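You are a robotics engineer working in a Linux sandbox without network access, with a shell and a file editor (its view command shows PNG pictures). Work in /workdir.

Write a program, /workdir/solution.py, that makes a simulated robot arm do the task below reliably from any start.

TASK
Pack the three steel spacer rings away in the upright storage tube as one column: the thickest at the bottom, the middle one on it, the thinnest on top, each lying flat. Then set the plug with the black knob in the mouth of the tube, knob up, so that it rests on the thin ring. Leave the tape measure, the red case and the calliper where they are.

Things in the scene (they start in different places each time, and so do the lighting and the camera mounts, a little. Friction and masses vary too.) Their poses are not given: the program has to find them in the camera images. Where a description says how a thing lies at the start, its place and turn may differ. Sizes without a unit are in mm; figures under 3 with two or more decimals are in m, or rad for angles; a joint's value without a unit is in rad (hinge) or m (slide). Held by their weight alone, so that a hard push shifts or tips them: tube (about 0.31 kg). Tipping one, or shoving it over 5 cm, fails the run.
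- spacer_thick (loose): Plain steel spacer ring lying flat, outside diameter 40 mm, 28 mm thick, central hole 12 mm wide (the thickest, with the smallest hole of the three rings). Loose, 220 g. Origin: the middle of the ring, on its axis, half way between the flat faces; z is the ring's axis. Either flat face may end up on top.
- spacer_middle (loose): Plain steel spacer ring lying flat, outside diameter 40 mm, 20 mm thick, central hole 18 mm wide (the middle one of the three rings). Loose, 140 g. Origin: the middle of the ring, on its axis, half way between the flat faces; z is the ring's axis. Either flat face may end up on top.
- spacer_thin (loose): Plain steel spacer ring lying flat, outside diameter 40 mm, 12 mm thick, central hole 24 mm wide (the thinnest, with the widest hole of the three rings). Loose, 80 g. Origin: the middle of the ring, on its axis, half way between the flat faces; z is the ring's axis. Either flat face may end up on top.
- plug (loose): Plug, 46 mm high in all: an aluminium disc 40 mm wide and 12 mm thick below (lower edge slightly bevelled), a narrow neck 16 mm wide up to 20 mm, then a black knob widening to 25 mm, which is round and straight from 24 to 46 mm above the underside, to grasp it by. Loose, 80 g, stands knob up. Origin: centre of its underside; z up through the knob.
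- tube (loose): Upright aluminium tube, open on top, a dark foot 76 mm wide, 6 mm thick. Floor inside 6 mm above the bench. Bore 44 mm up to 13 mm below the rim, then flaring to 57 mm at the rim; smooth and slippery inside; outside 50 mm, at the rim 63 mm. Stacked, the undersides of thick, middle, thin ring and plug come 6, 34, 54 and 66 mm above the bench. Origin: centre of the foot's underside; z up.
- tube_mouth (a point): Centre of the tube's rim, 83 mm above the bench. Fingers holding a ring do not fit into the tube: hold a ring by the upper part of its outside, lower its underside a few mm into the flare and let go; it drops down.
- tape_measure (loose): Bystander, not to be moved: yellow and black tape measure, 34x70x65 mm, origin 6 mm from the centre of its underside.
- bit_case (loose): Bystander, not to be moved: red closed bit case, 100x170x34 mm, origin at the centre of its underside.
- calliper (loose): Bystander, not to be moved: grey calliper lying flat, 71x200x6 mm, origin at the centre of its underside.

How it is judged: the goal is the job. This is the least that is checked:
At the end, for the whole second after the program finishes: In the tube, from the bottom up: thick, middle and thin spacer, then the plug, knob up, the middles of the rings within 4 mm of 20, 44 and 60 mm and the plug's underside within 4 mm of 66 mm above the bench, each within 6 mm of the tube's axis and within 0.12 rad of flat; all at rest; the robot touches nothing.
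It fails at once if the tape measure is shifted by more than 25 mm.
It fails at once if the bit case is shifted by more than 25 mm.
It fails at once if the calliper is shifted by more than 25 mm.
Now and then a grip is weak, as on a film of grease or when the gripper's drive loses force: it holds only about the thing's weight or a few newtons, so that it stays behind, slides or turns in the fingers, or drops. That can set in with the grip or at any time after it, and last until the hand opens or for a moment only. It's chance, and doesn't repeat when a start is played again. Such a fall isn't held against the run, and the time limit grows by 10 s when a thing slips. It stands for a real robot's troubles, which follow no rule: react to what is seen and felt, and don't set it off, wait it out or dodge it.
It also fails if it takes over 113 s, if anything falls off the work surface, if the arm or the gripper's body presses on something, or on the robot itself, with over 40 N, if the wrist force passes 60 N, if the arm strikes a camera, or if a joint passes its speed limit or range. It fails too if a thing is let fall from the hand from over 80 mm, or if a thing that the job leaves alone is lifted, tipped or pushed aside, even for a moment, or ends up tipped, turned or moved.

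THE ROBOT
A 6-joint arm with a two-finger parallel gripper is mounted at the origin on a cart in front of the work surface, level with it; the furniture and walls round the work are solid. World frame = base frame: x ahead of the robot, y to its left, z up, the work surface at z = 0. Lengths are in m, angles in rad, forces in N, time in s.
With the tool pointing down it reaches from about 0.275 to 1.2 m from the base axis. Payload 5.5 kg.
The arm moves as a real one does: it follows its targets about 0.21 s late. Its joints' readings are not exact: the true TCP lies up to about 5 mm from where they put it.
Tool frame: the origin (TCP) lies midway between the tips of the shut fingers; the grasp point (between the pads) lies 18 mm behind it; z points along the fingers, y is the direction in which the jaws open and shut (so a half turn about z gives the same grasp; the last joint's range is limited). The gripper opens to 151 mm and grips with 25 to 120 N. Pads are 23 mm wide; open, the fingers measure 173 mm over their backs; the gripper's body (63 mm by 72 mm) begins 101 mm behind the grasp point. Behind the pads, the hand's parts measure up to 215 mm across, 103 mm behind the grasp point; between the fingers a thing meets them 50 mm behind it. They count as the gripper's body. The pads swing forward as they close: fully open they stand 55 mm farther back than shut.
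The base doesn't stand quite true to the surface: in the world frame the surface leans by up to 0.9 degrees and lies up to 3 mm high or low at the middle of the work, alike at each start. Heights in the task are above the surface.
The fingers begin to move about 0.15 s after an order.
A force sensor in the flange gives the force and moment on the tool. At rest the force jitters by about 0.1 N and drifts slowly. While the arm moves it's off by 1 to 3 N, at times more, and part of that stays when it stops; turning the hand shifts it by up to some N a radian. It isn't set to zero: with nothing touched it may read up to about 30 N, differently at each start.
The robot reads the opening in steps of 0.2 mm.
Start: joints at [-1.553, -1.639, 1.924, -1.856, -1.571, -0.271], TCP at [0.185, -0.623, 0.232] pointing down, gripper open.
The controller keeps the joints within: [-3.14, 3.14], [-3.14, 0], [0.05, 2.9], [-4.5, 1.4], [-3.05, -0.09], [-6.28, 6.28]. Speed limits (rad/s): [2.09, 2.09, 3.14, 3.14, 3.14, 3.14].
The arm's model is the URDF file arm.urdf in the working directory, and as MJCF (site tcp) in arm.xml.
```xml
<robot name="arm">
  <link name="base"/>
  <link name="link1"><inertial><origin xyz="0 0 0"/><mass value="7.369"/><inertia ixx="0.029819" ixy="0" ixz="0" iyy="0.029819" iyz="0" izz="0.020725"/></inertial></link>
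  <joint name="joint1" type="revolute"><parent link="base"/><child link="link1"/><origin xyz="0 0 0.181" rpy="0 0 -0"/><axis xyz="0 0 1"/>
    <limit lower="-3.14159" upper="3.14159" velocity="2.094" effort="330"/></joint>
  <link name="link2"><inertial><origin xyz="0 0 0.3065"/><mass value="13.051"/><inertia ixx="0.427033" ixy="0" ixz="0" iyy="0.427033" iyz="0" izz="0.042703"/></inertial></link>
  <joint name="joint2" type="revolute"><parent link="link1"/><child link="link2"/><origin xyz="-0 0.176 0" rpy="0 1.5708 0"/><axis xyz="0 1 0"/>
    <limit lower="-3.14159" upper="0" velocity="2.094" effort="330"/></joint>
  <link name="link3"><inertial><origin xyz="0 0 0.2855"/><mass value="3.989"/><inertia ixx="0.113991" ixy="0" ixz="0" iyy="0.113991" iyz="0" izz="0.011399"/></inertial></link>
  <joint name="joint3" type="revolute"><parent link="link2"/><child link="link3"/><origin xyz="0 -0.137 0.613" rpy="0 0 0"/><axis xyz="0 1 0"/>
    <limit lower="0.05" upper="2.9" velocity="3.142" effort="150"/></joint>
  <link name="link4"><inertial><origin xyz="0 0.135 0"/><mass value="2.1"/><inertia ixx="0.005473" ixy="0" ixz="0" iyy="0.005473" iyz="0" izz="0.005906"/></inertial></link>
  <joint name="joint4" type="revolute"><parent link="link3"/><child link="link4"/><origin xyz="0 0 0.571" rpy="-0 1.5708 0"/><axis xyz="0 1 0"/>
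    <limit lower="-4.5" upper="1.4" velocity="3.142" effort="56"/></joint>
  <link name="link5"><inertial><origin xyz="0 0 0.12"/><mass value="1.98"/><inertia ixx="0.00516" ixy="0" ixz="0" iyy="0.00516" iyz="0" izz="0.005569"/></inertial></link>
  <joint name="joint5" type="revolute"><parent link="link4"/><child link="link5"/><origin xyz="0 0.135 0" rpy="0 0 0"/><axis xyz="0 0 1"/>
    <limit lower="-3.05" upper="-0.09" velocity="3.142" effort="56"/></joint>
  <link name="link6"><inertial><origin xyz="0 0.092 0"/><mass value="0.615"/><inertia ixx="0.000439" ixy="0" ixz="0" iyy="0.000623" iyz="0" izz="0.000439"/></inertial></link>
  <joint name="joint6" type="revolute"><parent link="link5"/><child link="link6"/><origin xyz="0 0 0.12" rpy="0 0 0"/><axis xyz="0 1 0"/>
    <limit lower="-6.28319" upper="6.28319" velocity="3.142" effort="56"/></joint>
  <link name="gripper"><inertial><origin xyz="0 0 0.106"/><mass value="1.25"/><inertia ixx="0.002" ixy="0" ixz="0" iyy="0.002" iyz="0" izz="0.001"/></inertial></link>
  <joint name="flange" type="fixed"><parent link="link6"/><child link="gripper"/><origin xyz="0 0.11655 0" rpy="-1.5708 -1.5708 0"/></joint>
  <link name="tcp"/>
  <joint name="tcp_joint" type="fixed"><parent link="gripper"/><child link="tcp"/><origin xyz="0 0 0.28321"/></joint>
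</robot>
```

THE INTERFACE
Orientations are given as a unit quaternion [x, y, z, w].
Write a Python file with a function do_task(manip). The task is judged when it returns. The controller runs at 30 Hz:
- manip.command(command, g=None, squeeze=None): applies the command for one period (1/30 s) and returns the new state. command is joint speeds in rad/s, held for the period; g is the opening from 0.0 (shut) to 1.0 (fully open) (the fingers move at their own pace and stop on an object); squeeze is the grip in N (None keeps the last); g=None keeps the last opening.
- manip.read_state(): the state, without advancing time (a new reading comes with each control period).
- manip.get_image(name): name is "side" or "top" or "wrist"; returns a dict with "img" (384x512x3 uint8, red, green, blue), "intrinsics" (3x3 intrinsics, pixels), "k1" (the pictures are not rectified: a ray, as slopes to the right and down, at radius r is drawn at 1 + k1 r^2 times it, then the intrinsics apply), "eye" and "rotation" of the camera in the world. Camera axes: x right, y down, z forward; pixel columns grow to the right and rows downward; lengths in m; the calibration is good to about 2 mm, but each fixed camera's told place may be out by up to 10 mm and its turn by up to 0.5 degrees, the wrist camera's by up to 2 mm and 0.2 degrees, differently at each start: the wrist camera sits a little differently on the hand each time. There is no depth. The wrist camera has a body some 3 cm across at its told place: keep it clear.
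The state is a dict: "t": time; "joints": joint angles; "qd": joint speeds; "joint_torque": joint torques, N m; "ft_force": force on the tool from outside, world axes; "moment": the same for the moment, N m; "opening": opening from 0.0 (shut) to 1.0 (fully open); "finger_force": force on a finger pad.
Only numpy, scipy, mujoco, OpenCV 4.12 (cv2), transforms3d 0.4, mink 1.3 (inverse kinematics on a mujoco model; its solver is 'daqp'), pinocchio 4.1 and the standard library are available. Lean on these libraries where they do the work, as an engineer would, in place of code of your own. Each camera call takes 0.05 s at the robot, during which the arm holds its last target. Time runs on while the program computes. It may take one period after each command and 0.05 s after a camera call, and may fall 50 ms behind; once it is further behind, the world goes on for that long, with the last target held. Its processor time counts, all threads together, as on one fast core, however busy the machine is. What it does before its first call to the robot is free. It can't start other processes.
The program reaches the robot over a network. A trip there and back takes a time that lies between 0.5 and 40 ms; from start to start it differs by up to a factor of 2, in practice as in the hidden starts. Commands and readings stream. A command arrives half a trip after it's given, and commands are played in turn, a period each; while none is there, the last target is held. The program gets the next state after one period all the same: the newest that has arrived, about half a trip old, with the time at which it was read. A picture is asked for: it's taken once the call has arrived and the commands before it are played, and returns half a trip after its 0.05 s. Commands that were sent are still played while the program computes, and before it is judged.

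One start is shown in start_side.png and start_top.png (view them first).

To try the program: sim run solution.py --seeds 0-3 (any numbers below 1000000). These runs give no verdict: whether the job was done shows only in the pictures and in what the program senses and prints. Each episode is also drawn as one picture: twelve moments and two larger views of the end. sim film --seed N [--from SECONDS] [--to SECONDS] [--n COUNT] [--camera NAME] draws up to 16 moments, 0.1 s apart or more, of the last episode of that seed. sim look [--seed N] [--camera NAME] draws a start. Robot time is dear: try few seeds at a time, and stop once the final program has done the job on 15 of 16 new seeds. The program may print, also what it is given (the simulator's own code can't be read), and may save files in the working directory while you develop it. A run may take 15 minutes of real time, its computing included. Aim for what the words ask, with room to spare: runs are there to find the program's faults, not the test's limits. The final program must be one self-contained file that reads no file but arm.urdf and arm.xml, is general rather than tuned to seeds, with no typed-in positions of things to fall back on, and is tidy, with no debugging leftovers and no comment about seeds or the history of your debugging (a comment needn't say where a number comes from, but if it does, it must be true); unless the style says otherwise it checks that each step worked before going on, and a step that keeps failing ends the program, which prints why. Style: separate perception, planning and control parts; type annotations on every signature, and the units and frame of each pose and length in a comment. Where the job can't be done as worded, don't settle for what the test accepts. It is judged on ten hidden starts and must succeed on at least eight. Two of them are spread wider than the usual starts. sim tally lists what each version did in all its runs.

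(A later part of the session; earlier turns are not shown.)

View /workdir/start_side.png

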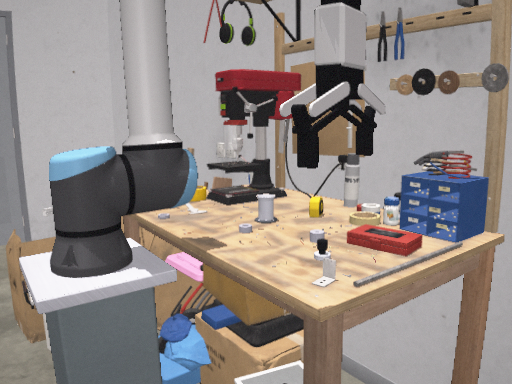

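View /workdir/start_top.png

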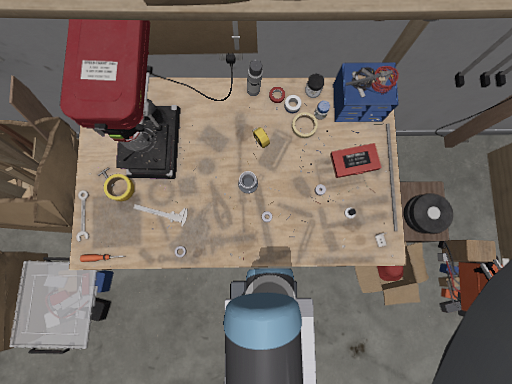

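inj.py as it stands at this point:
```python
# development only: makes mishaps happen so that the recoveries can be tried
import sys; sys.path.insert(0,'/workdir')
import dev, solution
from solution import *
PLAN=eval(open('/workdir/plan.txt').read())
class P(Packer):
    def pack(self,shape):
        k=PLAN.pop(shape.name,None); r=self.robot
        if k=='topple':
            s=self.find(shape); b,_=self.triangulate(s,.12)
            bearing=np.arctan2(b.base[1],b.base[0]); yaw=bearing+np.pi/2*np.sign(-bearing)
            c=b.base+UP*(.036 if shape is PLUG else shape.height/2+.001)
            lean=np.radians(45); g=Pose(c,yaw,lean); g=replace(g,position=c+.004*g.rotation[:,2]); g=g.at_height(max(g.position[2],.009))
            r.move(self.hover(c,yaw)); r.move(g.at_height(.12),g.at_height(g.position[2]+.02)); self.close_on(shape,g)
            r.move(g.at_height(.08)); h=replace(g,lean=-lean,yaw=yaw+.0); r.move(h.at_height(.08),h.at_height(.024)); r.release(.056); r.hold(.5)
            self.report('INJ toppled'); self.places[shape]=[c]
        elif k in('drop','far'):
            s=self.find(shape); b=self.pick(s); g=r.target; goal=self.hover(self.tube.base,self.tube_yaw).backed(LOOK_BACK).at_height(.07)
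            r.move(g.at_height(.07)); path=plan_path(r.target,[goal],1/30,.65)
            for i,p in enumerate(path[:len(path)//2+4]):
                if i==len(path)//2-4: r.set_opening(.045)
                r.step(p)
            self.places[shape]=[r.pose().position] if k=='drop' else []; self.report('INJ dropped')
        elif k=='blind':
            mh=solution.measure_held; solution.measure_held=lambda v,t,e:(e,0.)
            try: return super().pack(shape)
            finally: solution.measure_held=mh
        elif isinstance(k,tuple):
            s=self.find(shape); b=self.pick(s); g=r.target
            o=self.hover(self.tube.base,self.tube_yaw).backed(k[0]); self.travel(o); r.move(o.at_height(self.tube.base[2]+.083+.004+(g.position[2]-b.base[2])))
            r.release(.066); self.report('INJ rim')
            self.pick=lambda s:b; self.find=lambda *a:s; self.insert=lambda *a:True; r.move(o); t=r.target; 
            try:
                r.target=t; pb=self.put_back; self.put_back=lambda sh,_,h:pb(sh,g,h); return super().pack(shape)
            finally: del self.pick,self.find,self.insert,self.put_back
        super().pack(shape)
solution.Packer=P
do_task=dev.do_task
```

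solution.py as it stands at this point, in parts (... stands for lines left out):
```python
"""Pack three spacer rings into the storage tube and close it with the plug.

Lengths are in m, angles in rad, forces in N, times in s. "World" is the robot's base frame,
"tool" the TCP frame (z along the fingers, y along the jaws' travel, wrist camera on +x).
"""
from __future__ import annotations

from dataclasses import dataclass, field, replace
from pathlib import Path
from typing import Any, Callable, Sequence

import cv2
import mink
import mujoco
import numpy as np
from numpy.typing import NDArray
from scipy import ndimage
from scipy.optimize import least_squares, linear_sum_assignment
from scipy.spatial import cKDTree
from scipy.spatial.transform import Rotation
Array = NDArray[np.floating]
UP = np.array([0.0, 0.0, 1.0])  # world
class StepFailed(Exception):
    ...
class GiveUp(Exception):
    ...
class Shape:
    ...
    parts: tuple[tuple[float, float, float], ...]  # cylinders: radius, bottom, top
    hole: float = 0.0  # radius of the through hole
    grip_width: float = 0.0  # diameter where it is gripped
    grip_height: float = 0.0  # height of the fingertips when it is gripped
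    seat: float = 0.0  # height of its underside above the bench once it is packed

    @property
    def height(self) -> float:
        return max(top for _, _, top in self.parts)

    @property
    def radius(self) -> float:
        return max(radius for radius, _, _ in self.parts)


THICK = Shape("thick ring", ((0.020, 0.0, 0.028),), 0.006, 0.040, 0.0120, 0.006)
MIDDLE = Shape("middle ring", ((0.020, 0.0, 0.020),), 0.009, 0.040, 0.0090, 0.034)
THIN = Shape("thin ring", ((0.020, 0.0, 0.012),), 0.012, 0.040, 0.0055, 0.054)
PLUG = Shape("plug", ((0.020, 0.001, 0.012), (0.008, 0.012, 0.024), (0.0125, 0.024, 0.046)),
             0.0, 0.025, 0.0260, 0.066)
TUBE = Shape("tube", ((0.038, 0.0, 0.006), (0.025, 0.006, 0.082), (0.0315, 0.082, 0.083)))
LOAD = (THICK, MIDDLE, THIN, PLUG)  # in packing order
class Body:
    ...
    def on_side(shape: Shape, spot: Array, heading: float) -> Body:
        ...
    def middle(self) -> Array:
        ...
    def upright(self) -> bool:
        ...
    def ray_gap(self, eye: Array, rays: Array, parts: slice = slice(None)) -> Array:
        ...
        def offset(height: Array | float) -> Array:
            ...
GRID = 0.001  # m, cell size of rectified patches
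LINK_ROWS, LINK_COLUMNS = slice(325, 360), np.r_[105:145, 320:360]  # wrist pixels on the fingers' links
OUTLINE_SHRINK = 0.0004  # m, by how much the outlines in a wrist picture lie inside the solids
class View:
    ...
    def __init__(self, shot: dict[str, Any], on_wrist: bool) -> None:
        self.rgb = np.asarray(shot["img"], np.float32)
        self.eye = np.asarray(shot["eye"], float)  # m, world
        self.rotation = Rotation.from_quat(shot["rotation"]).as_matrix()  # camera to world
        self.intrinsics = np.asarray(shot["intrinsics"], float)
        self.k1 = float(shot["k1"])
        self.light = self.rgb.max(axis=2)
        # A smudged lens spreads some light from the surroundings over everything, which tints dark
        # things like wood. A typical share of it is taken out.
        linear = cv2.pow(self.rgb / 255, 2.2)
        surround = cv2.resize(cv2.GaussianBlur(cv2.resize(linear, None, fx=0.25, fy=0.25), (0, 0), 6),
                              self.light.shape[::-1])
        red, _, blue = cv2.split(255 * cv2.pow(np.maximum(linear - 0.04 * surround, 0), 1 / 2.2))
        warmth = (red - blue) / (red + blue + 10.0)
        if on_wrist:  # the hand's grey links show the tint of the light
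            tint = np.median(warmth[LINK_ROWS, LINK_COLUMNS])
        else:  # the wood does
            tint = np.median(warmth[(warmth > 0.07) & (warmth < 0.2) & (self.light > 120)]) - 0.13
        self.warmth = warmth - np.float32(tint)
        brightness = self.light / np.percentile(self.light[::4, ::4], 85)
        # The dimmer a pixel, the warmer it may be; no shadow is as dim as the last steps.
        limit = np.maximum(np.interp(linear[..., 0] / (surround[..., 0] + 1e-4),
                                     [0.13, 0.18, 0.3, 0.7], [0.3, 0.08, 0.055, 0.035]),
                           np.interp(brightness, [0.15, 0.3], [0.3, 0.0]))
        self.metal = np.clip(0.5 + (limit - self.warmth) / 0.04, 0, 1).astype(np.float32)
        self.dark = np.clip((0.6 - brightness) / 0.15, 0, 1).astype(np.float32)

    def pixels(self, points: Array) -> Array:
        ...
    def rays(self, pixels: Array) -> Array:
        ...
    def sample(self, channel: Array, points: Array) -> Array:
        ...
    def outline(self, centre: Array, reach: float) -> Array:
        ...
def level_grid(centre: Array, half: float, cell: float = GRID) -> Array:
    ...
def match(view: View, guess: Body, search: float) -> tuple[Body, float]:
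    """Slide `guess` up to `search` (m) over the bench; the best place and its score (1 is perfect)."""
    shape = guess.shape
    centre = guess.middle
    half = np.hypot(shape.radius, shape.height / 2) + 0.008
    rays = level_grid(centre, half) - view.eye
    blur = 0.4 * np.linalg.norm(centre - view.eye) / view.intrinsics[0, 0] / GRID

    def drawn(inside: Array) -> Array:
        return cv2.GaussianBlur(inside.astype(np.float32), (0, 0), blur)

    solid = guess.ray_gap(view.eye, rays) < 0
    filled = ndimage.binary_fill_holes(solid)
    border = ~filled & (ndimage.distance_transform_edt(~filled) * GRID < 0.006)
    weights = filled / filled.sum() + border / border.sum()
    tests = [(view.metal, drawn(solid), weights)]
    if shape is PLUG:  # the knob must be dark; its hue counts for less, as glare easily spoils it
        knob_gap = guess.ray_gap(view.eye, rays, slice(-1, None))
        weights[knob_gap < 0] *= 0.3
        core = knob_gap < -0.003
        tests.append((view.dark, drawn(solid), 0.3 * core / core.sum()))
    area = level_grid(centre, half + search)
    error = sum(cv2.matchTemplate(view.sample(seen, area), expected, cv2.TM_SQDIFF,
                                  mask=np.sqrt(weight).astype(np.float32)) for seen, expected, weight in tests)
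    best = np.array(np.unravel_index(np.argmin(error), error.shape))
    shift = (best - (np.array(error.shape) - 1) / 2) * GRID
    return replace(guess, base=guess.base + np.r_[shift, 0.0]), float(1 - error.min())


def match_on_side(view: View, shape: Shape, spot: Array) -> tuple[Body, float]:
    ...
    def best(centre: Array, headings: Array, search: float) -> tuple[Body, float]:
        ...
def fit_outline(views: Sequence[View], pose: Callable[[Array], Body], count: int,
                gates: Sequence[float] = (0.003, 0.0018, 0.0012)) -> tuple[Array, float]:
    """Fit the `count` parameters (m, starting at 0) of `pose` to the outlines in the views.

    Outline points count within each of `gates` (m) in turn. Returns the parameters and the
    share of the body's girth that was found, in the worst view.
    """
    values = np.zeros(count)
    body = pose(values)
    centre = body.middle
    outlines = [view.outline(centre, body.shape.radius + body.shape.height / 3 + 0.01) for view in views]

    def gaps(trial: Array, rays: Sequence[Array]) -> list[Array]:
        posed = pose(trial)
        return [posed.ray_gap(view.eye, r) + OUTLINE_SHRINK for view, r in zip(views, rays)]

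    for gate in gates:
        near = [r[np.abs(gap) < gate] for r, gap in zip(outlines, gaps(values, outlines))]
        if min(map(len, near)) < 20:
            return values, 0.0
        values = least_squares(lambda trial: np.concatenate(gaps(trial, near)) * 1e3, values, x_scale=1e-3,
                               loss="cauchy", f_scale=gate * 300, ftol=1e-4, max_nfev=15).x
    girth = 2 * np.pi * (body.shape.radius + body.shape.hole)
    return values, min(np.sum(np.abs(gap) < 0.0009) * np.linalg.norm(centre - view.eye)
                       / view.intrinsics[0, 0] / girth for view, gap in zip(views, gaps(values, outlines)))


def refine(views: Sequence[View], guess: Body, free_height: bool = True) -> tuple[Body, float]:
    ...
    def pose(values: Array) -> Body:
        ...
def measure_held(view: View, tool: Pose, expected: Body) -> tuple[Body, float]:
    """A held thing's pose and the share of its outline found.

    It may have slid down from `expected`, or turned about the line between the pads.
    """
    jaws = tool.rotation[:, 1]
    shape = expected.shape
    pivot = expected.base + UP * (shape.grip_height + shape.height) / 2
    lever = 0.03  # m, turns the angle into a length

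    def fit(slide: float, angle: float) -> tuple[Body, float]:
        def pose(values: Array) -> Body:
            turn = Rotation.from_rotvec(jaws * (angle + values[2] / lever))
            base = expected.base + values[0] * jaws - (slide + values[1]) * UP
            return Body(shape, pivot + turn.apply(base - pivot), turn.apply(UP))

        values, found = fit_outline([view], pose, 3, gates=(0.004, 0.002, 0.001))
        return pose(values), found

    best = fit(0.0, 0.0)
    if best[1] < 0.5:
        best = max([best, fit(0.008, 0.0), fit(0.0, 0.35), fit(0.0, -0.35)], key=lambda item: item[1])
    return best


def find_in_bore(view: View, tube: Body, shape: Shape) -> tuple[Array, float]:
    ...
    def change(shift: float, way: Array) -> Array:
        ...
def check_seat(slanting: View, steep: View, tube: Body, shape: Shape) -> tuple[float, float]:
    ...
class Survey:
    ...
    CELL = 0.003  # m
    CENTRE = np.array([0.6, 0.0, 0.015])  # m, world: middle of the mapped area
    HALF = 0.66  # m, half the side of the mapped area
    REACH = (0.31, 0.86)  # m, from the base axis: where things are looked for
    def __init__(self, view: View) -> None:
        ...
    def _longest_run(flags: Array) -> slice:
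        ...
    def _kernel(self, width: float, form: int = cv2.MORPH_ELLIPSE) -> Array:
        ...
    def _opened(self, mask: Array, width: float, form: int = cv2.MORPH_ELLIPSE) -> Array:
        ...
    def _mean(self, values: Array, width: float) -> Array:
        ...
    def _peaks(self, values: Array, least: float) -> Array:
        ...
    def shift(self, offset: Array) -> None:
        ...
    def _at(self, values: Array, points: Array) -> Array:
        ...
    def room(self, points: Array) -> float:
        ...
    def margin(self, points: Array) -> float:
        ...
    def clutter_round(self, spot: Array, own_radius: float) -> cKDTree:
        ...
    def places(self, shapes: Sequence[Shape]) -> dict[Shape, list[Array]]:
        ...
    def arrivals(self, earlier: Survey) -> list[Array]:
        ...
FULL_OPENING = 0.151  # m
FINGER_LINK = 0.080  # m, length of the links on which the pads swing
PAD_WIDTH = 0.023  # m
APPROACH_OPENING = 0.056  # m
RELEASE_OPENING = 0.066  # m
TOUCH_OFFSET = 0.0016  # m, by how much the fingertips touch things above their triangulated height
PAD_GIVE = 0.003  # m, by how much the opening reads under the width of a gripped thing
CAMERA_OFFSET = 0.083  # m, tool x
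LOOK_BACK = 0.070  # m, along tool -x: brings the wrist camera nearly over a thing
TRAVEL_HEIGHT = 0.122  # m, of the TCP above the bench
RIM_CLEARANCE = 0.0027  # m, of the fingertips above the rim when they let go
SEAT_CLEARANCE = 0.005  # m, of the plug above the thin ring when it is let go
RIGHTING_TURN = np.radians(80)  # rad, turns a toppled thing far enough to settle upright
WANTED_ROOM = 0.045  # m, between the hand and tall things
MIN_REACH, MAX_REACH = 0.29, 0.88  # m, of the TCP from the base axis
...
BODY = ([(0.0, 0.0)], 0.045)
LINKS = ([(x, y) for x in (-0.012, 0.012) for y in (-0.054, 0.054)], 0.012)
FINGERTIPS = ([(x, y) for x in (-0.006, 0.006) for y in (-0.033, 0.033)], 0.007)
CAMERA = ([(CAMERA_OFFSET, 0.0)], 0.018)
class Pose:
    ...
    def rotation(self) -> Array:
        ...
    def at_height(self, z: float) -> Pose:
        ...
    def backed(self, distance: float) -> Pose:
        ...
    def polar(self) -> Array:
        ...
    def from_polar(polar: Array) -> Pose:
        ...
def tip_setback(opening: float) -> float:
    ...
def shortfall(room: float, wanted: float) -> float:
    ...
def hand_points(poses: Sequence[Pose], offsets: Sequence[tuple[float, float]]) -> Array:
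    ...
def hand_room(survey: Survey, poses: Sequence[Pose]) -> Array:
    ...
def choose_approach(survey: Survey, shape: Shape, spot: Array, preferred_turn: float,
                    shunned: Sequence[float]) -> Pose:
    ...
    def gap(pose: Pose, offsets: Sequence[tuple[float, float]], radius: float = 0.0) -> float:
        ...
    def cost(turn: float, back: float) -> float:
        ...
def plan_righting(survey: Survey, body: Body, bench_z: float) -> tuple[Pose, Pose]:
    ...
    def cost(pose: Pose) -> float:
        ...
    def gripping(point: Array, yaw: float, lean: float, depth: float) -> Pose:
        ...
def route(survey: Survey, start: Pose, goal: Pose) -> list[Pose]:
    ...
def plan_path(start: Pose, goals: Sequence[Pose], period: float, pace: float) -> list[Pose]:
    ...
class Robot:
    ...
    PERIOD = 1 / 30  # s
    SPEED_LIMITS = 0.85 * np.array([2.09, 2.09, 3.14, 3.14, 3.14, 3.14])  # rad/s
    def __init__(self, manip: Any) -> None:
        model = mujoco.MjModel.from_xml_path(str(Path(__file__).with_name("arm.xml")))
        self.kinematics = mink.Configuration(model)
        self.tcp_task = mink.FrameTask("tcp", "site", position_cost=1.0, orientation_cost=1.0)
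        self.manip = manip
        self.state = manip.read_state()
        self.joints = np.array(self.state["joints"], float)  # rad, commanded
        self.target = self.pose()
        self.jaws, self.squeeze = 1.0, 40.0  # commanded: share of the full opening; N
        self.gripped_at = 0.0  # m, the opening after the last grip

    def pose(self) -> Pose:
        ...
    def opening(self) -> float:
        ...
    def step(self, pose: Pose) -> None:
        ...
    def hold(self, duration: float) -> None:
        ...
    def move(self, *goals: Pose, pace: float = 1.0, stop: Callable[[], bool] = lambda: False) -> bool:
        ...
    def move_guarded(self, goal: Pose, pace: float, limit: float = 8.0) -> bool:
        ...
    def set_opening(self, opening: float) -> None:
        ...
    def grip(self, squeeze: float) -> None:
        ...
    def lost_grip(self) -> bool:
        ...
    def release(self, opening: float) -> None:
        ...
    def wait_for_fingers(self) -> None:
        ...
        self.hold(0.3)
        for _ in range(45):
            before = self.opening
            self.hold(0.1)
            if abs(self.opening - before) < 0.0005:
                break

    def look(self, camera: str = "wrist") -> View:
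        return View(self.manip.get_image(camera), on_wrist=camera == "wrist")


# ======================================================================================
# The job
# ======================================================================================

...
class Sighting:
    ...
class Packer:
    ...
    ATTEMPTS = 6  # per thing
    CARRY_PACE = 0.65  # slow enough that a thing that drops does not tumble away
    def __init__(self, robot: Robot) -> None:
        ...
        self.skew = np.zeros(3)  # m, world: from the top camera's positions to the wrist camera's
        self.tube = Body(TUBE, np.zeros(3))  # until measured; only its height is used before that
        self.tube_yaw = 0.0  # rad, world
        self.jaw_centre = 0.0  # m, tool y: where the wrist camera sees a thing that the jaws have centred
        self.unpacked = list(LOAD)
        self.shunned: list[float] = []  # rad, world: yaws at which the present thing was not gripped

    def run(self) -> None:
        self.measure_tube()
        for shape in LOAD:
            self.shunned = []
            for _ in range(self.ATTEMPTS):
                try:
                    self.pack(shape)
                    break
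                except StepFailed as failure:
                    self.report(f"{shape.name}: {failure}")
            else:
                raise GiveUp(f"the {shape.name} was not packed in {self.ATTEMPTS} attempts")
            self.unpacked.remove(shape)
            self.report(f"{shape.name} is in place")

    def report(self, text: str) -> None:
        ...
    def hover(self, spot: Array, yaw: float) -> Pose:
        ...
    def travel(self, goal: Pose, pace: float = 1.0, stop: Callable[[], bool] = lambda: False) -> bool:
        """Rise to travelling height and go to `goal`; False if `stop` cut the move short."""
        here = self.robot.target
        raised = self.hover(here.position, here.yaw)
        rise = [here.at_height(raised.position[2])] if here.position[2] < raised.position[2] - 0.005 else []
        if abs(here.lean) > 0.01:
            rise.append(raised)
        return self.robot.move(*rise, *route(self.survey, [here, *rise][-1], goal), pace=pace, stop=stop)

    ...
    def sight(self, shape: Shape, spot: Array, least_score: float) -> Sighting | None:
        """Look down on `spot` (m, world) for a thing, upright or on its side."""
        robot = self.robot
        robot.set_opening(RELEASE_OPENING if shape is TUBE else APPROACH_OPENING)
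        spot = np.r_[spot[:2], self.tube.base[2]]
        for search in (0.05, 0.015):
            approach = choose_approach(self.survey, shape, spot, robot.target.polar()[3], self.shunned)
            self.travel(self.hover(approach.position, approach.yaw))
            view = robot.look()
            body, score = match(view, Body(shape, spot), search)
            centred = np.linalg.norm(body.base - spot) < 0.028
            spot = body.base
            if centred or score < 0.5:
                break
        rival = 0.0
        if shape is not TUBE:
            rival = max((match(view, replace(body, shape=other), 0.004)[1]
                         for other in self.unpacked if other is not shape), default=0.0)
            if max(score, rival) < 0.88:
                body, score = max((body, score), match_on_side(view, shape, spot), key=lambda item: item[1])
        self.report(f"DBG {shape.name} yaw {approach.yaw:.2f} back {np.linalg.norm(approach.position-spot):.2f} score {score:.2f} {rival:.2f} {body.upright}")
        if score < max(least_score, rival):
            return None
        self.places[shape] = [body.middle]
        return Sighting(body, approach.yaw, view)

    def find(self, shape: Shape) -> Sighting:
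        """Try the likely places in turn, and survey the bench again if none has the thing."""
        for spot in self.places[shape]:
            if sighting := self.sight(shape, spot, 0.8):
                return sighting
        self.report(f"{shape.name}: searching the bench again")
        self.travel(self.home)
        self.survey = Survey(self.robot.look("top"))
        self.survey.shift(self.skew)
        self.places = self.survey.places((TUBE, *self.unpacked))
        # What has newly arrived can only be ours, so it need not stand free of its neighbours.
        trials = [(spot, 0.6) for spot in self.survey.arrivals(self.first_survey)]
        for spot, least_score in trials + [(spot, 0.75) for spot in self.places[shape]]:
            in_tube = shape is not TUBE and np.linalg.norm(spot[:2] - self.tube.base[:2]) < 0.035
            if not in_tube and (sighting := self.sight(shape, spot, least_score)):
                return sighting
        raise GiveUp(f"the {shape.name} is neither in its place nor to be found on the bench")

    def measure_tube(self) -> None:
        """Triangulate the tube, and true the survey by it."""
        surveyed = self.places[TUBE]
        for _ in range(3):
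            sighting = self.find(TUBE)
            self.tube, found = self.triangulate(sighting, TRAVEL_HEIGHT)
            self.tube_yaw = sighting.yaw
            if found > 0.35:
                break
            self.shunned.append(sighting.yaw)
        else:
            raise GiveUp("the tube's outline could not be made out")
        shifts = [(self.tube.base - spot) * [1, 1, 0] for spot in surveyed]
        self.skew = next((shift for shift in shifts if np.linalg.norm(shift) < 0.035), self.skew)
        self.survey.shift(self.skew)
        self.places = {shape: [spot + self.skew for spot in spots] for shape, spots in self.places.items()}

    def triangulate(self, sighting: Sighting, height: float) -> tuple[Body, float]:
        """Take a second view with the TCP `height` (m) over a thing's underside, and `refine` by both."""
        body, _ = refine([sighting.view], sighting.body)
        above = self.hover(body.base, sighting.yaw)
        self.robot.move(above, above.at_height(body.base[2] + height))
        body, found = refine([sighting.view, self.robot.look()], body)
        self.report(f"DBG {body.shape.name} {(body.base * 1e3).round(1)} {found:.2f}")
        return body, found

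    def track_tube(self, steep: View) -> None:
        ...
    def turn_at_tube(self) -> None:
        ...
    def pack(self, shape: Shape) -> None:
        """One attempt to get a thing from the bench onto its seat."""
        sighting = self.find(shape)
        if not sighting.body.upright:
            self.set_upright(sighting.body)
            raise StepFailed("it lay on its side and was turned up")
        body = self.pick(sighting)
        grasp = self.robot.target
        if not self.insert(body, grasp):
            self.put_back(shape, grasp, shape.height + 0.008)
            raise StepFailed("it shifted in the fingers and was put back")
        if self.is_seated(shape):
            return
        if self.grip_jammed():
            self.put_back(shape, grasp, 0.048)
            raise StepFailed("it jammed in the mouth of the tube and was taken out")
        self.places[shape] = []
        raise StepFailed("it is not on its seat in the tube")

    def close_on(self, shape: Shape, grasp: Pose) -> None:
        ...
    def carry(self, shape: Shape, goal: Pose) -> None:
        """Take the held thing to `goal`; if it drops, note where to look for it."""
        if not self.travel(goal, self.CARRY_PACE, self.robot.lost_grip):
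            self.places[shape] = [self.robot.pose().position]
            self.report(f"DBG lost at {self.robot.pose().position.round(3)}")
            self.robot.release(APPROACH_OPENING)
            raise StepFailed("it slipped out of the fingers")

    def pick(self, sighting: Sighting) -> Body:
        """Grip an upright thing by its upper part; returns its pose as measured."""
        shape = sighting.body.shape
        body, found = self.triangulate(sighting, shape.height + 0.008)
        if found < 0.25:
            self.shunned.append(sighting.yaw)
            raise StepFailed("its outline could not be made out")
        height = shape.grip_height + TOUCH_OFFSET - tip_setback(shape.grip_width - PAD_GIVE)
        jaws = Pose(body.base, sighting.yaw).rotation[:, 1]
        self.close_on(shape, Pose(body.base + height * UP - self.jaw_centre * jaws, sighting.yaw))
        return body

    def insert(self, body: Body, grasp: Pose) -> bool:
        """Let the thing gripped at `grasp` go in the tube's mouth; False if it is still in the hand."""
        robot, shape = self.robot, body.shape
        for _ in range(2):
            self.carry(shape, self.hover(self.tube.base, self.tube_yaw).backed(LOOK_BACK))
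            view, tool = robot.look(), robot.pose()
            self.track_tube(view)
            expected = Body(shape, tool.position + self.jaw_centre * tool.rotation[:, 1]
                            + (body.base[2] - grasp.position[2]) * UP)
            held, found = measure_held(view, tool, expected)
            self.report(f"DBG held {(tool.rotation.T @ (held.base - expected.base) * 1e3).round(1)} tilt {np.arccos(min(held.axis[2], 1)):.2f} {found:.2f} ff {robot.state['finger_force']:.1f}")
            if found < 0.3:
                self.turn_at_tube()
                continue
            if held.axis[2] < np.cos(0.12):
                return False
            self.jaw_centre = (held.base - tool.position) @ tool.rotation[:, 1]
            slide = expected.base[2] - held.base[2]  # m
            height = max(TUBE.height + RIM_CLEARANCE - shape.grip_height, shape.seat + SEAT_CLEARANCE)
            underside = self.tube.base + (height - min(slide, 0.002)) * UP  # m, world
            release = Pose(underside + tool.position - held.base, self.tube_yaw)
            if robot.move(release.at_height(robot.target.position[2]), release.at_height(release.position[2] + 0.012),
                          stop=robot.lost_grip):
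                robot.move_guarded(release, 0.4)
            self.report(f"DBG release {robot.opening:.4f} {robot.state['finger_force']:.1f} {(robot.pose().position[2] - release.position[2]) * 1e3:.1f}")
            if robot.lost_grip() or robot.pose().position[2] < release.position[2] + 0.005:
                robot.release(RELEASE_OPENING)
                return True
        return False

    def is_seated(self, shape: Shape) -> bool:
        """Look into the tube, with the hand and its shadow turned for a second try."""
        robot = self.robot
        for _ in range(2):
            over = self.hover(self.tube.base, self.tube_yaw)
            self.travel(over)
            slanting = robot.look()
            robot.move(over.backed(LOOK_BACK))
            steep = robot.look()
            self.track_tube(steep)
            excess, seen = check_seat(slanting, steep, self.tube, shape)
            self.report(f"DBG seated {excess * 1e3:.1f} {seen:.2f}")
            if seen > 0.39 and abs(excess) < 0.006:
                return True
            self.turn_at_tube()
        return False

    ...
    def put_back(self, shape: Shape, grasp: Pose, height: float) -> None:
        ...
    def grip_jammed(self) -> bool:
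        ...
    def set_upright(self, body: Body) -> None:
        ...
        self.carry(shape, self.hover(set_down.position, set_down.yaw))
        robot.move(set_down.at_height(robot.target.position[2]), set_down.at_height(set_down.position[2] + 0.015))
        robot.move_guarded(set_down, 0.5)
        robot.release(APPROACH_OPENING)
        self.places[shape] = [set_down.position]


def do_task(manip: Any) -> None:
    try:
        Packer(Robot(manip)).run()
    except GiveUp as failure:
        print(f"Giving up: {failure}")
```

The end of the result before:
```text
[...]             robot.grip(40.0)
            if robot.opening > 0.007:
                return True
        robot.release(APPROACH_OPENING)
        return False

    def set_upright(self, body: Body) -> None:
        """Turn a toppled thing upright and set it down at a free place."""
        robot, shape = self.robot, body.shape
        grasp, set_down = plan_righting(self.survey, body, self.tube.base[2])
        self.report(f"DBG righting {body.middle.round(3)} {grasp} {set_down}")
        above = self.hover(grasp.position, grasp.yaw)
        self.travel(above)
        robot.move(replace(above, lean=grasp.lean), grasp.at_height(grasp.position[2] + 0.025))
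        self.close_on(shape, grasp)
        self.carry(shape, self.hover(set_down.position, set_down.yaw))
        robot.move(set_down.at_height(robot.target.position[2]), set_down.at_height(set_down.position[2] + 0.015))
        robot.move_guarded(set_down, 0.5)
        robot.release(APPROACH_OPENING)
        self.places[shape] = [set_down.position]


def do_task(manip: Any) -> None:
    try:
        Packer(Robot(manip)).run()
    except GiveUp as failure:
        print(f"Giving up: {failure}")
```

```bash
cd /workdir; python - <<'E'
import re
s=open('solution.py').read()
s=''.join(l for l in s.splitlines(True) if 'DBG' not in l)
s=s.replace("from pathlib import Path\n","").replace('str(Path(__file__).with_name("arm.xml"))','"arm.xml"')
s=s.replace('''close it with the plug.

''','''close it with the plug.

The top camera says roughly where things are and what is in the way. The wrist camera then measures
each thing by its outline, checks how it sits in the fingers before it goes into the tube, and checks
afterwards that it lies on its seat. A thing that slips is looked for and picked up again.

''',1)
s=s.replace("        # The dimmer a pixel, the warmer it may be; no shadow is as dim as the last steps.","        # The dimmer a pixel, the warmer it may be and still count as metal; black counts at any hue.")
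s=s.replace("        self.metal = np.clip(0.5 + (limit - self.warmth) / 0.04, 0, 1).astype(np.float32)","        self.metal = np.clip(0.5 + (limit - self.warmth) / 0.04, 0, 1).astype(np.float32)  # 0 on wood")
s=s.replace('''        """Rise to travelling height and go to `goal`; False if `stop` cut the move short."""
        here = self.robot.target
        raised = self.hover(here.position, here.yaw)
''','''        """Rise to the height of `goal` and go there; False if `stop` cut the move short."""
        here = self.robot.target
        raised = Pose(here.position, here.yaw).at_height(goal.position[2])
''')
s=s.replace('''        """Take the held thing to `goal`; if it drops, note where to look for it."""
        if not self.travel(goal, self.CARRY_PACE, self.robot.lost_grip):''','''        """Take the held thing to `goal`; if it drops, note where to look for it."""
        over_rim = self.tube.base[2] + TUBE.height + shape.height + 0.002  # m, world: even if it slides down
        if not self.travel(goal.at_height(max(goal.position[2], over_rim)), self.CARRY_PACE, self.robot.lost_grip):''')
s=s.replace("def find(self, shape: Shape) -> Sighting:","def find(self, shape: Shape) -> Sighting | None:")
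s=s.replace('''        raise GiveUp(f"the {shape.name} is neither in its place nor to be found on the bench")
''','''        return None
''')
s=s.replace('''            sighting = self.find(TUBE)
''','''            sighting = self.find(TUBE)
            if sighting is None:
                raise GiveUp("the tube was not found")
''')
s=s.replace('''        sighting = self.find(shape)
        if not sighting.body.upright:''','''        sighting = self.find(shape)
        if sighting is None:
            if self.is_seated(shape):  # it may have slipped straight into the tube
                return
            raise GiveUp(f"the {shape.name} is neither on its seat nor to be found on the bench")
        if not sighting.body.upright:''')
s=s.replace('''            self.report(f"{shape.name} is in place")
''','')
s=s.replace('''            if seen > 0.39 and abs(excess) < 0.006:
''','''            if seen > 0.39 and abs(excess) < 0.006:
                self.report(f"{shape.name}: seated ({excess * 1e3:+.1f} mm in height, {seen:.0%} of its edge seen)")
''')
s=s.replace('''        body, found = refine([sighting.view, self.robot.look()], body)
        return body, found
''','''        return refine([sighting.view, self.robot.look()], body)
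''')
s=s.replace('''    def run(self) -> None:
''','''    def run(self) -> None:
        """Do the whole job; raises `GiveUp` if a step keeps failing."""
''')
s=s.replace('''        Packer(Robot(manip)).run()
''','''        Packer(Robot(manip)).run()
        print("The tube is packed and plugged.")
''').replace('''def do_task(manip: Any) -> None:
''','''def do_task(manip: Any) -> None:
    """Pack the tube, or print why that was not possible."""
''')
s=s.replace('''    def height(self) -> float:
''','''    def height(self) -> float:
        """Overall height, m."""
''').replace('''    def radius(self) -> float:
''','''    def radius(self) -> float:
        """Largest radius, m."""
''')
s=s.replace('''    def look(self, camera: str = "wrist") -> View:
''','''    def look(self, camera: str = "wrist") -> View:
        """Take a picture."""
''')
s=s.replace("    half = np.hypot(shape.radius, shape.height / 2) + 0.008\n","    half = np.hypot(shape.radius, shape.height / 2) + 0.008  # m\n")
s=s.replace("    centre = guess.middle\n","    centre = guess.middle  # m, world\n").replace("    centre = body.middle\n","    centre = body.middle  # m, world\n")
s=s.replace("(shape.grip_height + shape.height) / 2\n","(shape.grip_height + shape.height) / 2  # m, world\n")
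s=s.replace("- tip_setback(shape.grip_width - PAD_GIVE)\n        jaws","- tip_setback(shape.grip_width - PAD_GIVE)  # m, of the TCP\n        jaws")
s=s.replace("shape.seat + SEAT_CLEARANCE)\n","shape.seat + SEAT_CLEARANCE)  # m, over the bench\n")
s=s.replace("            if robot.move(release.at_height(robot.target.position[2]), release.at_height(release.position[2] + 0.012),\n                          stop=robot.lost_grip):","            above = release.at_height(robot.target.position[2])\n            if robot.move(above, release.at_height(release.position[2] + 0.012), stop=robot.lost_grip):")
open('solution.py','w').write(s)
t=open('inj.py').read()
t=t.replace("        elif k=='blind':","""        elif k=='unseated':
            self.is_seated=lambda sh:False
            try: return super().pack(shape)
            finally: del self.is_seated
        elif k=='blind':""")
open('inj.py','w').write(t)
E
awk 'length>120{print FILENAME": "FNR": "length}' solution.py; sed -n '305,745p' solution.py
```

```bash
cd /workdir; echo "{'plug':'unseated'}" > plan.txt; sim run inj.py --seeds 129 | cut -c1-230
```

```text
solution.py: 963: 123

    best = fit(0.0, 0.0)
    if best[1] < 0.5:
        best = max([best, fit(0.008, 0.0), fit(0.0, 0.35), fit(0.0, -0.35)], key=lambda item: item[1])
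    return best


def find_in_bore(view: View, tube: Body, shape: Shape) -> tuple[Array, float]:
    """Look for the edge of a ring's hole, or of the plug's knob, at the level it has when seated.

    Both are darker inside than outside. Returns the apparent offset (m, world x and y) from the
    tube's axis and the share of the edge that was seen.
    """
    angles = np.linspace(0, 2 * np.pi, 64, endpoint=False)
    outward = np.c_[np.cos(angles), np.sin(angles), np.zeros_like(angles)]
    offsets = level_grid(np.zeros(3), 0.0039, 0.0003)
    radius = shape.hole or shape.grip_width / 2
    points = tube.base + (shape.seat + shape.height) * UP + offsets.reshape(-1, 1, 3) + radius * outward
    light = np.log(view.light + 10)

    def change(shift: float, way: Array) -> Array:
        at = points + shift * outward
        return view.sample(light, at + 0.0004 * way) - view.sample(light, at - 0.0004 * way)

    rivals = np.max([change(-0.001, outward), change(0.001, outward),
                     3 * np.abs(change(0.0, np.cross(UP, outward)))], axis=0)
    shares = np.mean(change(0.0, outward) > np.maximum(rivals, 0.015), axis=1).reshape(offsets.shape[:2])
    best = np.unravel_index(np.argmax(ndimage.gaussian_filter(shares, 0.7)), shares.shape)
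    return offsets[best][:2], float(shares[best])


def check_seat(slanting: View, steep: View, tube: Body, shape: Shape) -> tuple[float, float]:
    """How far (m) a thing lies above its seat, by parallax, and the share of its edge seen."""
    (first, seen_first), (second, seen_second) = (find_in_bore(view, tube, shape) for view in (slanting, steep))
    sights = [tube.base + (shape.seat + shape.height) * UP - view.eye for view in (slanting, steep)]
    parallax = sights[1][:2] / sights[1][2] - sights[0][:2] / sights[0][2]
    return float((first - second) @ parallax / (parallax @ parallax)), (seen_first + seen_second) / 2


class Survey:
    """The bench as the top camera shows it: where things may be, and what is in the way."""

    CELL = 0.003  # m
    CENTRE = np.array([0.6, 0.0, 0.015])  # m, world: middle of the mapped area
    HALF = 0.66  # m, half the side of the mapped area
    REACH = (0.31, 0.86)  # m, from the base axis: where things are looked for

    def __init__(self, view: View) -> None:
        self.view = view
        self.points = level_grid(self.CENTRE, self.HALF, self.CELL)  # m, world
        self.metal = view.sample(view.metal, self.points)
        warmth = view.sample(view.warmth, self.points)
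        distance = np.linalg.norm(self.points[..., :2], axis=-1)
        wood = (self.metal < 0.5) & (warmth < 0.24)
        plain_wood = wood & (warmth > 0.10)
        rows = self._longest_run(plain_wood.mean(axis=1) > 0.28)
        bench = np.zeros_like(wood)
        bench[rows, self._longest_run(plain_wood[rows].mean(axis=0) > 0.1)] = True
        red, green, blue = cv2.split(view.sample(view.rgb, self.points))
        yellow = (red - green < 0.28 * (red - blue)) & (warmth > 0.1)
        self.clutter = self._opened((~wood | yellow) & bench, 0.009)
        self.edge_distance = ndimage.distance_transform_edt(bench) * self.CELL  # m
        # Big dark or coloured patches are machines and furniture, which may stand tall.
        dark = view.sample(view.dark, self.points) > np.where(plain_wood, 0.99, 0.2)
        solid = (~wood | dark) & bench & (distance > 0.55)
        tall = self._opened(~self._opened(~solid, 0.02), 0.135, cv2.MORPH_RECT)
        self.tall_distance = ndimage.distance_transform_edt(~tall) * self.CELL  # m
        self.workspace = bench & (self.tall_distance > 0.015) & (distance > self.REACH[0]) & (distance < self.REACH[1])

    @staticmethod
    def _longest_run(flags: Array) -> slice:
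        """The longest stretch of set flags, short gaps bridged."""
        labels, _ = ndimage.label(flags | ndimage.binary_closing(flags, np.ones(9)))
        return max((run for run, in ndimage.find_objects(labels)), key=lambda run: run.stop - run.start)

    def _kernel(self, width: float, form: int = cv2.MORPH_ELLIPSE) -> Array:
        size = int(round(width / self.CELL)) | 1
        return cv2.getStructuringElement(form, (size, size))

    def _opened(self, mask: Array, width: float, form: int = cv2.MORPH_ELLIPSE) -> Array:
        """The mask without its parts narrower than `width` (m)."""
        return cv2.morphologyEx(mask.astype(np.uint8), cv2.MORPH_OPEN, self._kernel(width, form)) > 0

    def _mean(self, values: Array, width: float) -> Array:
        """Means over discs of diameter `width` (m)."""
        disc = self._kernel(width).astype(np.float32)
        return cv2.filter2D(values, -1, disc / disc.sum())

    def _peaks(self, values: Array, least: float) -> Array:
        """The places (m, world, at height 0) of the local maxima above `least`, the highest first."""
        peaks = (values == ndimage.maximum_filter(values, 11)) & (values > least) & self.workspace
        return self.points[peaks][np.argsort(-values[peaks])] * [1, 1, 0]

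    def shift(self, offset: Array) -> None:
        """Move the map by `offset` (m, world) to make up for the top camera's calibration."""
        self.points = self.points + offset
        self.view.eye = self.view.eye + offset

    def _at(self, values: Array, points: Array) -> Array:
        """A map's values at (n, 3) world points (m)."""
        cells = (points[:, :2] - self.points[0, 0, :2]) / self.CELL
        return ndimage.map_coordinates(values, cells.T, order=1, mode="nearest")

    def room(self, points: Array) -> float:
        """The least level distance (m) from world points (m) to a machine or furniture."""
        return float(self._at(self.tall_distance, points).min())

    def margin(self, points: Array) -> float:
        """The least level distance (m) from world points (m) to the bench's edge; 0 beyond it."""
        return float(self._at(self.edge_distance, points).min())

    def clutter_round(self, spot: Array, own_radius: float) -> cKDTree:
        """All that lies on the bench (m, world x and y), but for what is within `own_radius` (m) of `spot`."""
        points = self.points[self.clutter][:, :2]
        return cKDTree(points[np.linalg.norm(points - spot[:2], axis=1) > own_radius])

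    def places(self, shapes: Sequence[Shape]) -> dict[Shape, list[Array]]:
        """For each shape the places (m, world) where it may stand, the likeliest first."""
        spots = self._peaks(np.maximum(self._mean(self.metal, 0.040) - self._mean(self.metal, 0.064),
                                       self._mean(self.metal, 0.076) - self._mean(self.metal, 0.120)), 0.18)
        found = [[match(self.view, Body(shape, spot), 0.012) for spot in spots] for shape in shapes]
        scores = np.array([[score for _, score in row] for row in found])
        ranks = scores.copy()
        ranks[linear_sum_assignment(scores, maximize=True)] += 1
        return {shape: [found[i][j][0].base for j in np.argsort(-ranks[i])[:4] if scores[i, j] > 0.5]
                for i, shape in enumerate(shapes)}

    def arrivals(self, earlier: Survey) -> list[Array]:
        """The places (m, world) that show metal which the earlier survey did not, the clearest first."""
        return list(self._peaks(self._mean(self.metal - earlier.metal, 0.040), 0.2)[:2])


# ======================================================================================
# Planning
# ======================================================================================

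FULL_OPENING = 0.151  # m
FINGER_LINK = 0.080  # m, length of the links on which the pads swing
PAD_WIDTH = 0.023  # m
APPROACH_OPENING = 0.056  # m
RELEASE_OPENING = 0.066  # m
TOUCH_OFFSET = 0.0016  # m, by how much the fingertips touch things above their triangulated height
PAD_GIVE = 0.003  # m, by how much the opening reads under the width of a gripped thing
CAMERA_OFFSET = 0.083  # m, tool x
LOOK_BACK = 0.070  # m, along tool -x: brings the wrist camera nearly over a thing
TRAVEL_HEIGHT = 0.122  # m, of the TCP above the bench
RIM_CLEARANCE = 0.0027  # m, of the fingertips above the rim when they let go
SEAT_CLEARANCE = 0.005  # m, of the plug above the thin ring when it is let go
RIGHTING_TURN = np.radians(80)  # rad, turns a toppled thing far enough to settle upright
WANTED_ROOM = 0.045  # m, between the hand and tall things
MIN_REACH, MAX_REACH = 0.29, 0.88  # m, of the TCP from the base axis

# The hand seen from above at the approach opening, as discs: centres (m, tool x and y), radius (m).
BODY = ([(0.0, 0.0)], 0.045)
LINKS = ([(x, y) for x in (-0.012, 0.012) for y in (-0.054, 0.054)], 0.012)
FINGERTIPS = ([(x, y) for x in (-0.006, 0.006) for y in (-0.033, 0.033)], 0.007)
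CAMERA = ([(CAMERA_OFFSET, 0.0)], 0.018)


@dataclass(frozen=True)
class Pose:
    """A pose of the tool, with the jaws' travel level."""

    position: Array  # TCP, m, world
    yaw: float  # rad, heading of tool x in the world
    lean: float = 0.0  # rad, about tool y: 0 points down, more swings the fingers towards the heading

    @property
    def rotation(self) -> Array:
        """Tool to world."""
        return Rotation.from_euler("ZY", [self.yaw, -self.lean]).as_matrix() @ np.diag([1.0, -1.0, -1.0])

    def at_height(self, z: float) -> Pose:
        """The same pose with the TCP at world height `z` (m)."""
        return replace(self, position=np.r_[self.position[:2], z])

    def backed(self, distance: float) -> Pose:
        """The same pose moved by `distance` (m) along tool -x."""
        return replace(self, position=self.position - distance * self.rotation[:, 0])

    def polar(self) -> Array:
        """Distance (m) and bearing (rad) from the base axis, height (m), yaw off the bearing and lean (rad)."""
        x, y, z = self.position
        return np.array([np.hypot(x, y), np.arctan2(y, x), z, self.yaw - np.arctan2(y, x), self.lean])

    @staticmethod
    def from_polar(polar: Array) -> Pose:
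        """The inverse of `polar`."""
        distance, bearing, z, turn, lean = polar
        return Pose(np.array([distance * np.cos(bearing), distance * np.sin(bearing), z]), bearing + turn, lean)


def tip_setback(opening: float) -> float:
    """How far (m) the fingertips stand behind the TCP at an opening (m)."""
    return FINGER_LINK - float(np.sqrt(FINGER_LINK**2 - (opening / 2) ** 2))


def shortfall(room: float, wanted: float) -> float:
    """The cost of having less `room` than `wanted` (m): 0 with enough, 1 with none."""
    return max(0.0, 1 - room / wanted) ** 2


def hand_points(poses: Sequence[Pose], offsets: Sequence[tuple[float, float]]) -> Array:
    """World points (m) at the offsets (m, tool x and y) from each of the downward poses."""
    tcp = np.array([pose.position for pose in poses])
    ahead = np.array([[np.cos(pose.yaw), np.sin(pose.yaw), 0.0] for pose in poses])
    return np.vstack([tcp + x * ahead + y * np.cross(ahead, UP) for x, y in offsets])


def hand_room(survey: Survey, poses: Sequence[Pose]) -> Array:
    """The least level gaps (m) to tall things of the hand's body, links and camera, over the poses."""
    return np.array([survey.room(hand_points(poses, offsets)) - radius for offsets, radius in (BODY, LINKS, CAMERA)])


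def choose_approach(survey: Survey, shape: Shape, spot: Array, preferred_turn: float,
                    shunned: Sequence[float]) -> Pose:
    """Where to look at a thing at `spot` (m, world) from, with the yaw that leaves most room to work on it.

    `preferred_turn` (rad) is the yaw off the bearing to stay close to; `shunned` are yaws
    (rad, world) that have failed. The pose is at the spot's height.
    """
    clutter = survey.clutter_round(spot, 0.06 if shape is TUBE else shape.radius + 0.009)
    bearing = np.arctan2(spot[1], spot[0])

    def gap(pose: Pose, offsets: Sequence[tuple[float, float]], radius: float = 0.0) -> float:
        return float(clutter.query(hand_points([pose], offsets)[:, :2])[0].min()) - radius

    def cost(turn: float, back: float) -> float:
        pose = Pose(spot, bearing + turn)
        looking = pose.backed(back)
        total = 0.03 * (turn - preferred_turn) ** 2 + 0.02 * turn**2 + 0.5 * (back < LOOK_BACK)
        total += sum(np.cos(pose.yaw - yaw) ** 8 for yaw in shunned)
        total += sum(10.0 * shortfall(room, 0.02) + 3.0 * shortfall(room, WANTED_ROOM)
                     for room in hand_room(survey, [pose, looking]))
        total += 10.0 * (not MIN_REACH < looking.polar()[0] < MAX_REACH)
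        if shape is TUBE:  # the hand pauses at `looking` with its load, and wants bare bench below and behind it
            behind = looking.backed(0.04)
            return (total + 3.0 * shortfall(survey.margin(behind.position[None]), 0.06)
                    + shortfall(gap(looking, [(0.0, 0.0)]), 0.035) + shortfall(gap(behind, [(0.0, 0.0)]), 0.045))
        tips = gap(pose, *FINGERTIPS)
        return (total + 8.0 * shortfall(tips, 0.012) + 2.0 * shortfall(tips, 0.03)
                + 1.5 * shortfall(gap(pose, *LINKS), 0.02) + shortfall(gap(pose, [(0.035, 0.0)]), 0.03))

    options = [(turn, back) for turn in np.radians(np.arange(-180, 181, 10))
               for back in ((LOOK_BACK,) if shape is TUBE else (LOOK_BACK, 0.0))]
    turn, back = min(options, key=lambda option: cost(*option))
    return Pose(spot, bearing + turn).backed(back)


def plan_righting(survey: Survey, body: Body, bench_z: float) -> tuple[Pose, Pose]:
    """Where to grip a toppled thing and where to let it go upright; `bench_z` (m, world) is the bench's height.

    The hand leans one way to grip it and the other way to set it down.
    """
    shape = body.shape
    _, bottom, top = shape.parts[-1]
    held = body.base + body.axis * (bottom + top) / 2  # m, world: comes between the pads
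    clutter = survey.clutter_round(body.middle, 0.038)
    setback = tip_setback(shape.grip_width - PAD_GIVE)

    def cost(pose: Pose) -> float:
        x, y, z = pose.rotation.T
        low_parts = [pose.position - back * z + side * y for back in (0.0, 0.04, 0.08, 0.12, 0.16)
                     for side in (-0.035, 0.0, 0.035) if back * -z[2] < 0.125]
        wrist = pose.position - 0.40 * z
        high_parts = np.array([pose.position - 0.22 * z + CAMERA_OFFSET * x, pose.position - 0.22 * z, wrist])
        return (shortfall(clutter.query(np.array(low_parts)[:, :2])[0].min(), 0.04)
                + 3 * shortfall(survey.room(high_parts), 0.13)
                + 10 * (not 0.38 < np.linalg.norm(wrist[:2]) < 0.9))

    def gripping(point: Array, yaw: float, lean: float, depth: float) -> Pose:
        pose = Pose(point, yaw, lean)
        return replace(pose, position=point + (depth + setback) * pose.rotation[:, 2])

    bearing = np.arctan2(held[1], held[0])
    options = []
    for way in ((1,) if shape is PLUG else (1, -1)):
        turn = np.angle(way * complex(*body.axis[:2]) * np.exp(-1j * bearing))
        for lean in np.radians([-40, -30, -20]):
            spare = held[2] - bench_z - 0.005 - PAD_WIDTH / 2 * np.sin(-lean)  # m, under the pads' corners
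            depth = min(spare / np.cos(lean), 0.010)
            grasp = gripping(held + TOUCH_OFFSET * UP, bearing + turn, lean, depth)
            options.append((cost(grasp) + 0.3 * lean + 0.01 * turn**2, grasp, depth))
    _, grasp, depth = min(options, key=lambda option: option[0])

    slant = np.arccos(body.axis[2]) - RIGHTING_TURN  # rad, what is left when it is let go
    height = max((bottom + top) / 2 * np.cos(slant) + shape.radius * np.sin(slant) + 0.006, 0.024)
    set_downs = [gripping(Pose.from_polar(np.array([reach, place, bench_z + height, 0, 0])).position,
                          place + turn, grasp.lean + RIGHTING_TURN, depth)
                 for reach in (0.46, 0.52, 0.58, 0.64) for place in np.radians(np.arange(-35, 36, 7))
                 for turn in np.radians([-90, 90])]
    return grasp, min(set_downs, key=lambda pose: cost(pose) + 0.2 * np.linalg.norm(pose.position - held)
                      + 0.01 * abs(pose.yaw - grasp.yaw))


def route(survey: Survey, start: Pose, goal: Pose) -> list[Pose]:
    """Poses that lead from `start` to `goal`, drawn in towards the base if tall things are in the way."""
    ends = np.array([start.polar(), goal.polar()])
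    wanted = np.minimum(WANTED_ROOM, hand_room(survey, [start, goal]) - 0.005)
    options = []
    for limit in np.arange(ends[:, 0].max(), 0.4, -0.04):
        vias = [Pose.from_polar(np.r_[limit, end[1:]]) for end in ends if end[0] > limit + 1e-6]
        spare = np.min(hand_room(survey, plan_path(start, [*vias, goal], 0.08, 1.0)) - wanted)
        if spare >= 0:
            return [*vias, goal]
        options.append((spare, vias))
    return [*max(options, key=lambda option: option[0], default=(0.0, []))[1], goal]


def plan_path(start: Pose, goals: Sequence[Pose], period: float, pace: float) -> list[Pose]:
    """Poses, one per `period` (s), through the goals with rounded corners; `pace` scales the speed.

    Legs run straight in polar coordinates, which keeps the hand away from the base.
    """
    corners = np.array([pose.polar() for pose in (start, *goals)])
    legs = np.diff(corners, axis=0)
    lengths = np.sqrt(legs[:, 0] ** 2 + (legs[:, 1] * corners[1:, 0]) ** 2 + legs[:, 2] ** 2)
    durations = np.max([lengths / 0.30, np.sqrt(lengths / 0.22), np.abs(legs[:, 1]) / 0.7,
                        np.abs(legs[:, 3]) / 1.1, np.sqrt(np.abs(legs[:, 3]) / 1.5),
                        np.abs(legs[:, 4]) / 0.55], axis=0) / pace + period
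    overlaps = 0.35 * np.minimum(durations[:-1], durations[1:])
    starts = np.r_[0.0, np.cumsum(durations[:-1] - overlaps)]
    times = np.arange(1, np.ceil((starts[-1] + durations[-1]) / period) + 1) * period
    phase = np.clip((times[:, None] - starts) / durations, 0, 1)
    progress = phase**3 * (10 - 15 * phase + 6 * phase**2)
    return [Pose.from_polar(polar) for polar in corners[0] + progress @ legs]


# ======================================================================================
# Control
# ======================================================================================

class Robot:
    """Moves the tool and the fingers, and takes pictures."""

    PERIOD = 1 / 30  # s
    SPEED_LIMITS = 0.85 * np.array([2.09, 2.09, 3.14, 3.14, 3.14, 3.14])  # rad/s

    def __init__(self, manip: Any) -> None:
        model = mujoco.MjModel.from_xml_path("arm.xml")
        self.kinematics = mink.Configuration(model)
        self.tcp_task = mink.FrameTask("tcp", "site", position_cost=1.0, orientation_cost=1.0)
        self.manip = manip
        self.state = manip.read_state()
        self.joints = np.array(self.state["joints"], float)  # rad, commanded
        self.target = self.pose()
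        self.jaws, self.squeeze = 1.0, 40.0  # commanded: share of the full opening; N
        self.gripped_at = 0.0  # m, the opening after the last grip

    def pose(self) -> Pose:
        """The tool's position and yaw by the joint readings."""
        self.kinematics.update(np.asarray(self.state["joints"], float))
        frame = self.kinematics.get_transform_frame_to_world("tcp", "site").as_matrix()
        return Pose(frame[:3, 3].copy(), float(np.arctan2(frame[1, 0], frame[0, 0])))

    @property
    def opening(self) -> float:
        """Gap between the pads, m."""
        return self.state["opening"] * FULL_OPENING

    def step(self, pose: Pose) -> None:
        """Command `pose` for one period."""
        self.kinematics.update(self.joints)
        self.tcp_task.set_target(mink.SE3.from_rotation_and_translation(
            mink.SO3.from_matrix(pose.rotation), pose.position))
        speeds = mink.solve_ik(self.kinematics, [self.tcp_task], self.PERIOD, "daqp", damping=1e-6)
        speeds /= max(1.0, np.max(np.abs(speeds) / self.SPEED_LIMITS))
        self.state = self.manip.command(speeds, g=self.jaws, squeeze=self.squeeze)
        self.joints = self.joints + speeds * self.PERIOD
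        self.target = pose

    def hold(self, duration: float) -> None:
        """Stay for `duration` (s)."""
        for _ in range(round(duration / self.PERIOD)):
            self.step(self.target)

    def move(self, *goals: Pose, pace: float = 1.0, stop: Callable[[], bool] = lambda: False) -> bool:
        """Move through the goals and come to rest; False if `stop` cut the move short."""
        for pose in plan_path(self.target, goals, self.PERIOD, pace):
            self.step(pose)
            if stop():
                return False
        for _ in range(20):
            self.step(self.target)
            if stop():
                return False
            if np.linalg.norm(self.pose().position - self.target.position) < 0.0004:
                break
        return True

    def move_guarded(self, goal: Pose, pace: float, limit: float = 8.0) -> bool:
        """Move down to `goal`; on meeting more than `limit` (N), spring back up and return False."""
        rest = np.array(self.state["ft_force"])
        if self.move(goal, pace=pace, stop=lambda: np.linalg.norm(self.state["ft_force"] - rest) > limit):
            return True
        here = self.pose().position
        self.step(replace(self.target, position=here + 0.003 * UP))
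        self.hold(0.3)
        return False

    def set_opening(self, opening: float) -> None:
        """Start the fingers towards an opening (m)."""
        self.jaws = opening / FULL_OPENING

    def grip(self, squeeze: float) -> None:
        """Close the fingers with `squeeze` (N)."""
        self.jaws, self.squeeze = 0.0, squeeze
        self.wait_for_fingers()
        self.gripped_at = self.opening

    def lost_grip(self) -> bool:
        """Whether the fingers have closed further since they gripped: the thing is gone."""
        return self.opening < max(self.gripped_at / 2, self.gripped_at - 0.015)

    def release(self, opening: float) -> None:
        """Open the fingers to `opening` (m)."""
        self.set_opening(opening)
        self.wait_for_fingers()

    def wait_for_fingers(self) -> None:
        """Stay until the fingers have stopped."""
        self.hold(0.3)
        for _ in range(45):
            before = self.opening
            self.hold(0.1)
            if abs(self.opening - before) < 0.0005:
                break

    def look(self, camera: str = "wrist") -> View:
        """Take a picture."""
        return View(self.manip.get_image(camera), on_wrist=camera == "wrist")


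# ======================================================================================
# The job
# ======================================================================================

@dataclass(frozen=True)
class Sighting:
    """A thing as first seen by the wrist camera, from travelling height."""
```

```text
seed 129: ran (79.37 s, 0.84 s of it while the program computed)
  peaks (forces smoothed over 0.04 s; joint_speed as a share of its limit): {'wrist_N': 14.32, 'joint_speed': 0.43}
  printed:
    rec 32644553
    [ 17.8 s] thick ring: seated (+0.8 mm in height, 93% of its edge seen)
    [ 30.4 s] middle ring: seated (-0.5 mm in height, 87% of its edge seen)
    [ 36.4 s] thin ring: it slipped out of the fingers
    [ 48.8 s] thin ring: seated (-0.3 mm in height, 70% of its edge seen)
    [ 65.9 s] plug: it jammed in the mouth of the tube and was taken out
    [ 78.0 s] plug: seated (-1.4 mm in height, 73% of its edge seen)
    The tube is packed and plugged.
seed 129 drawn, picture: /workdir/pics/film_26_129.png
1 run
```

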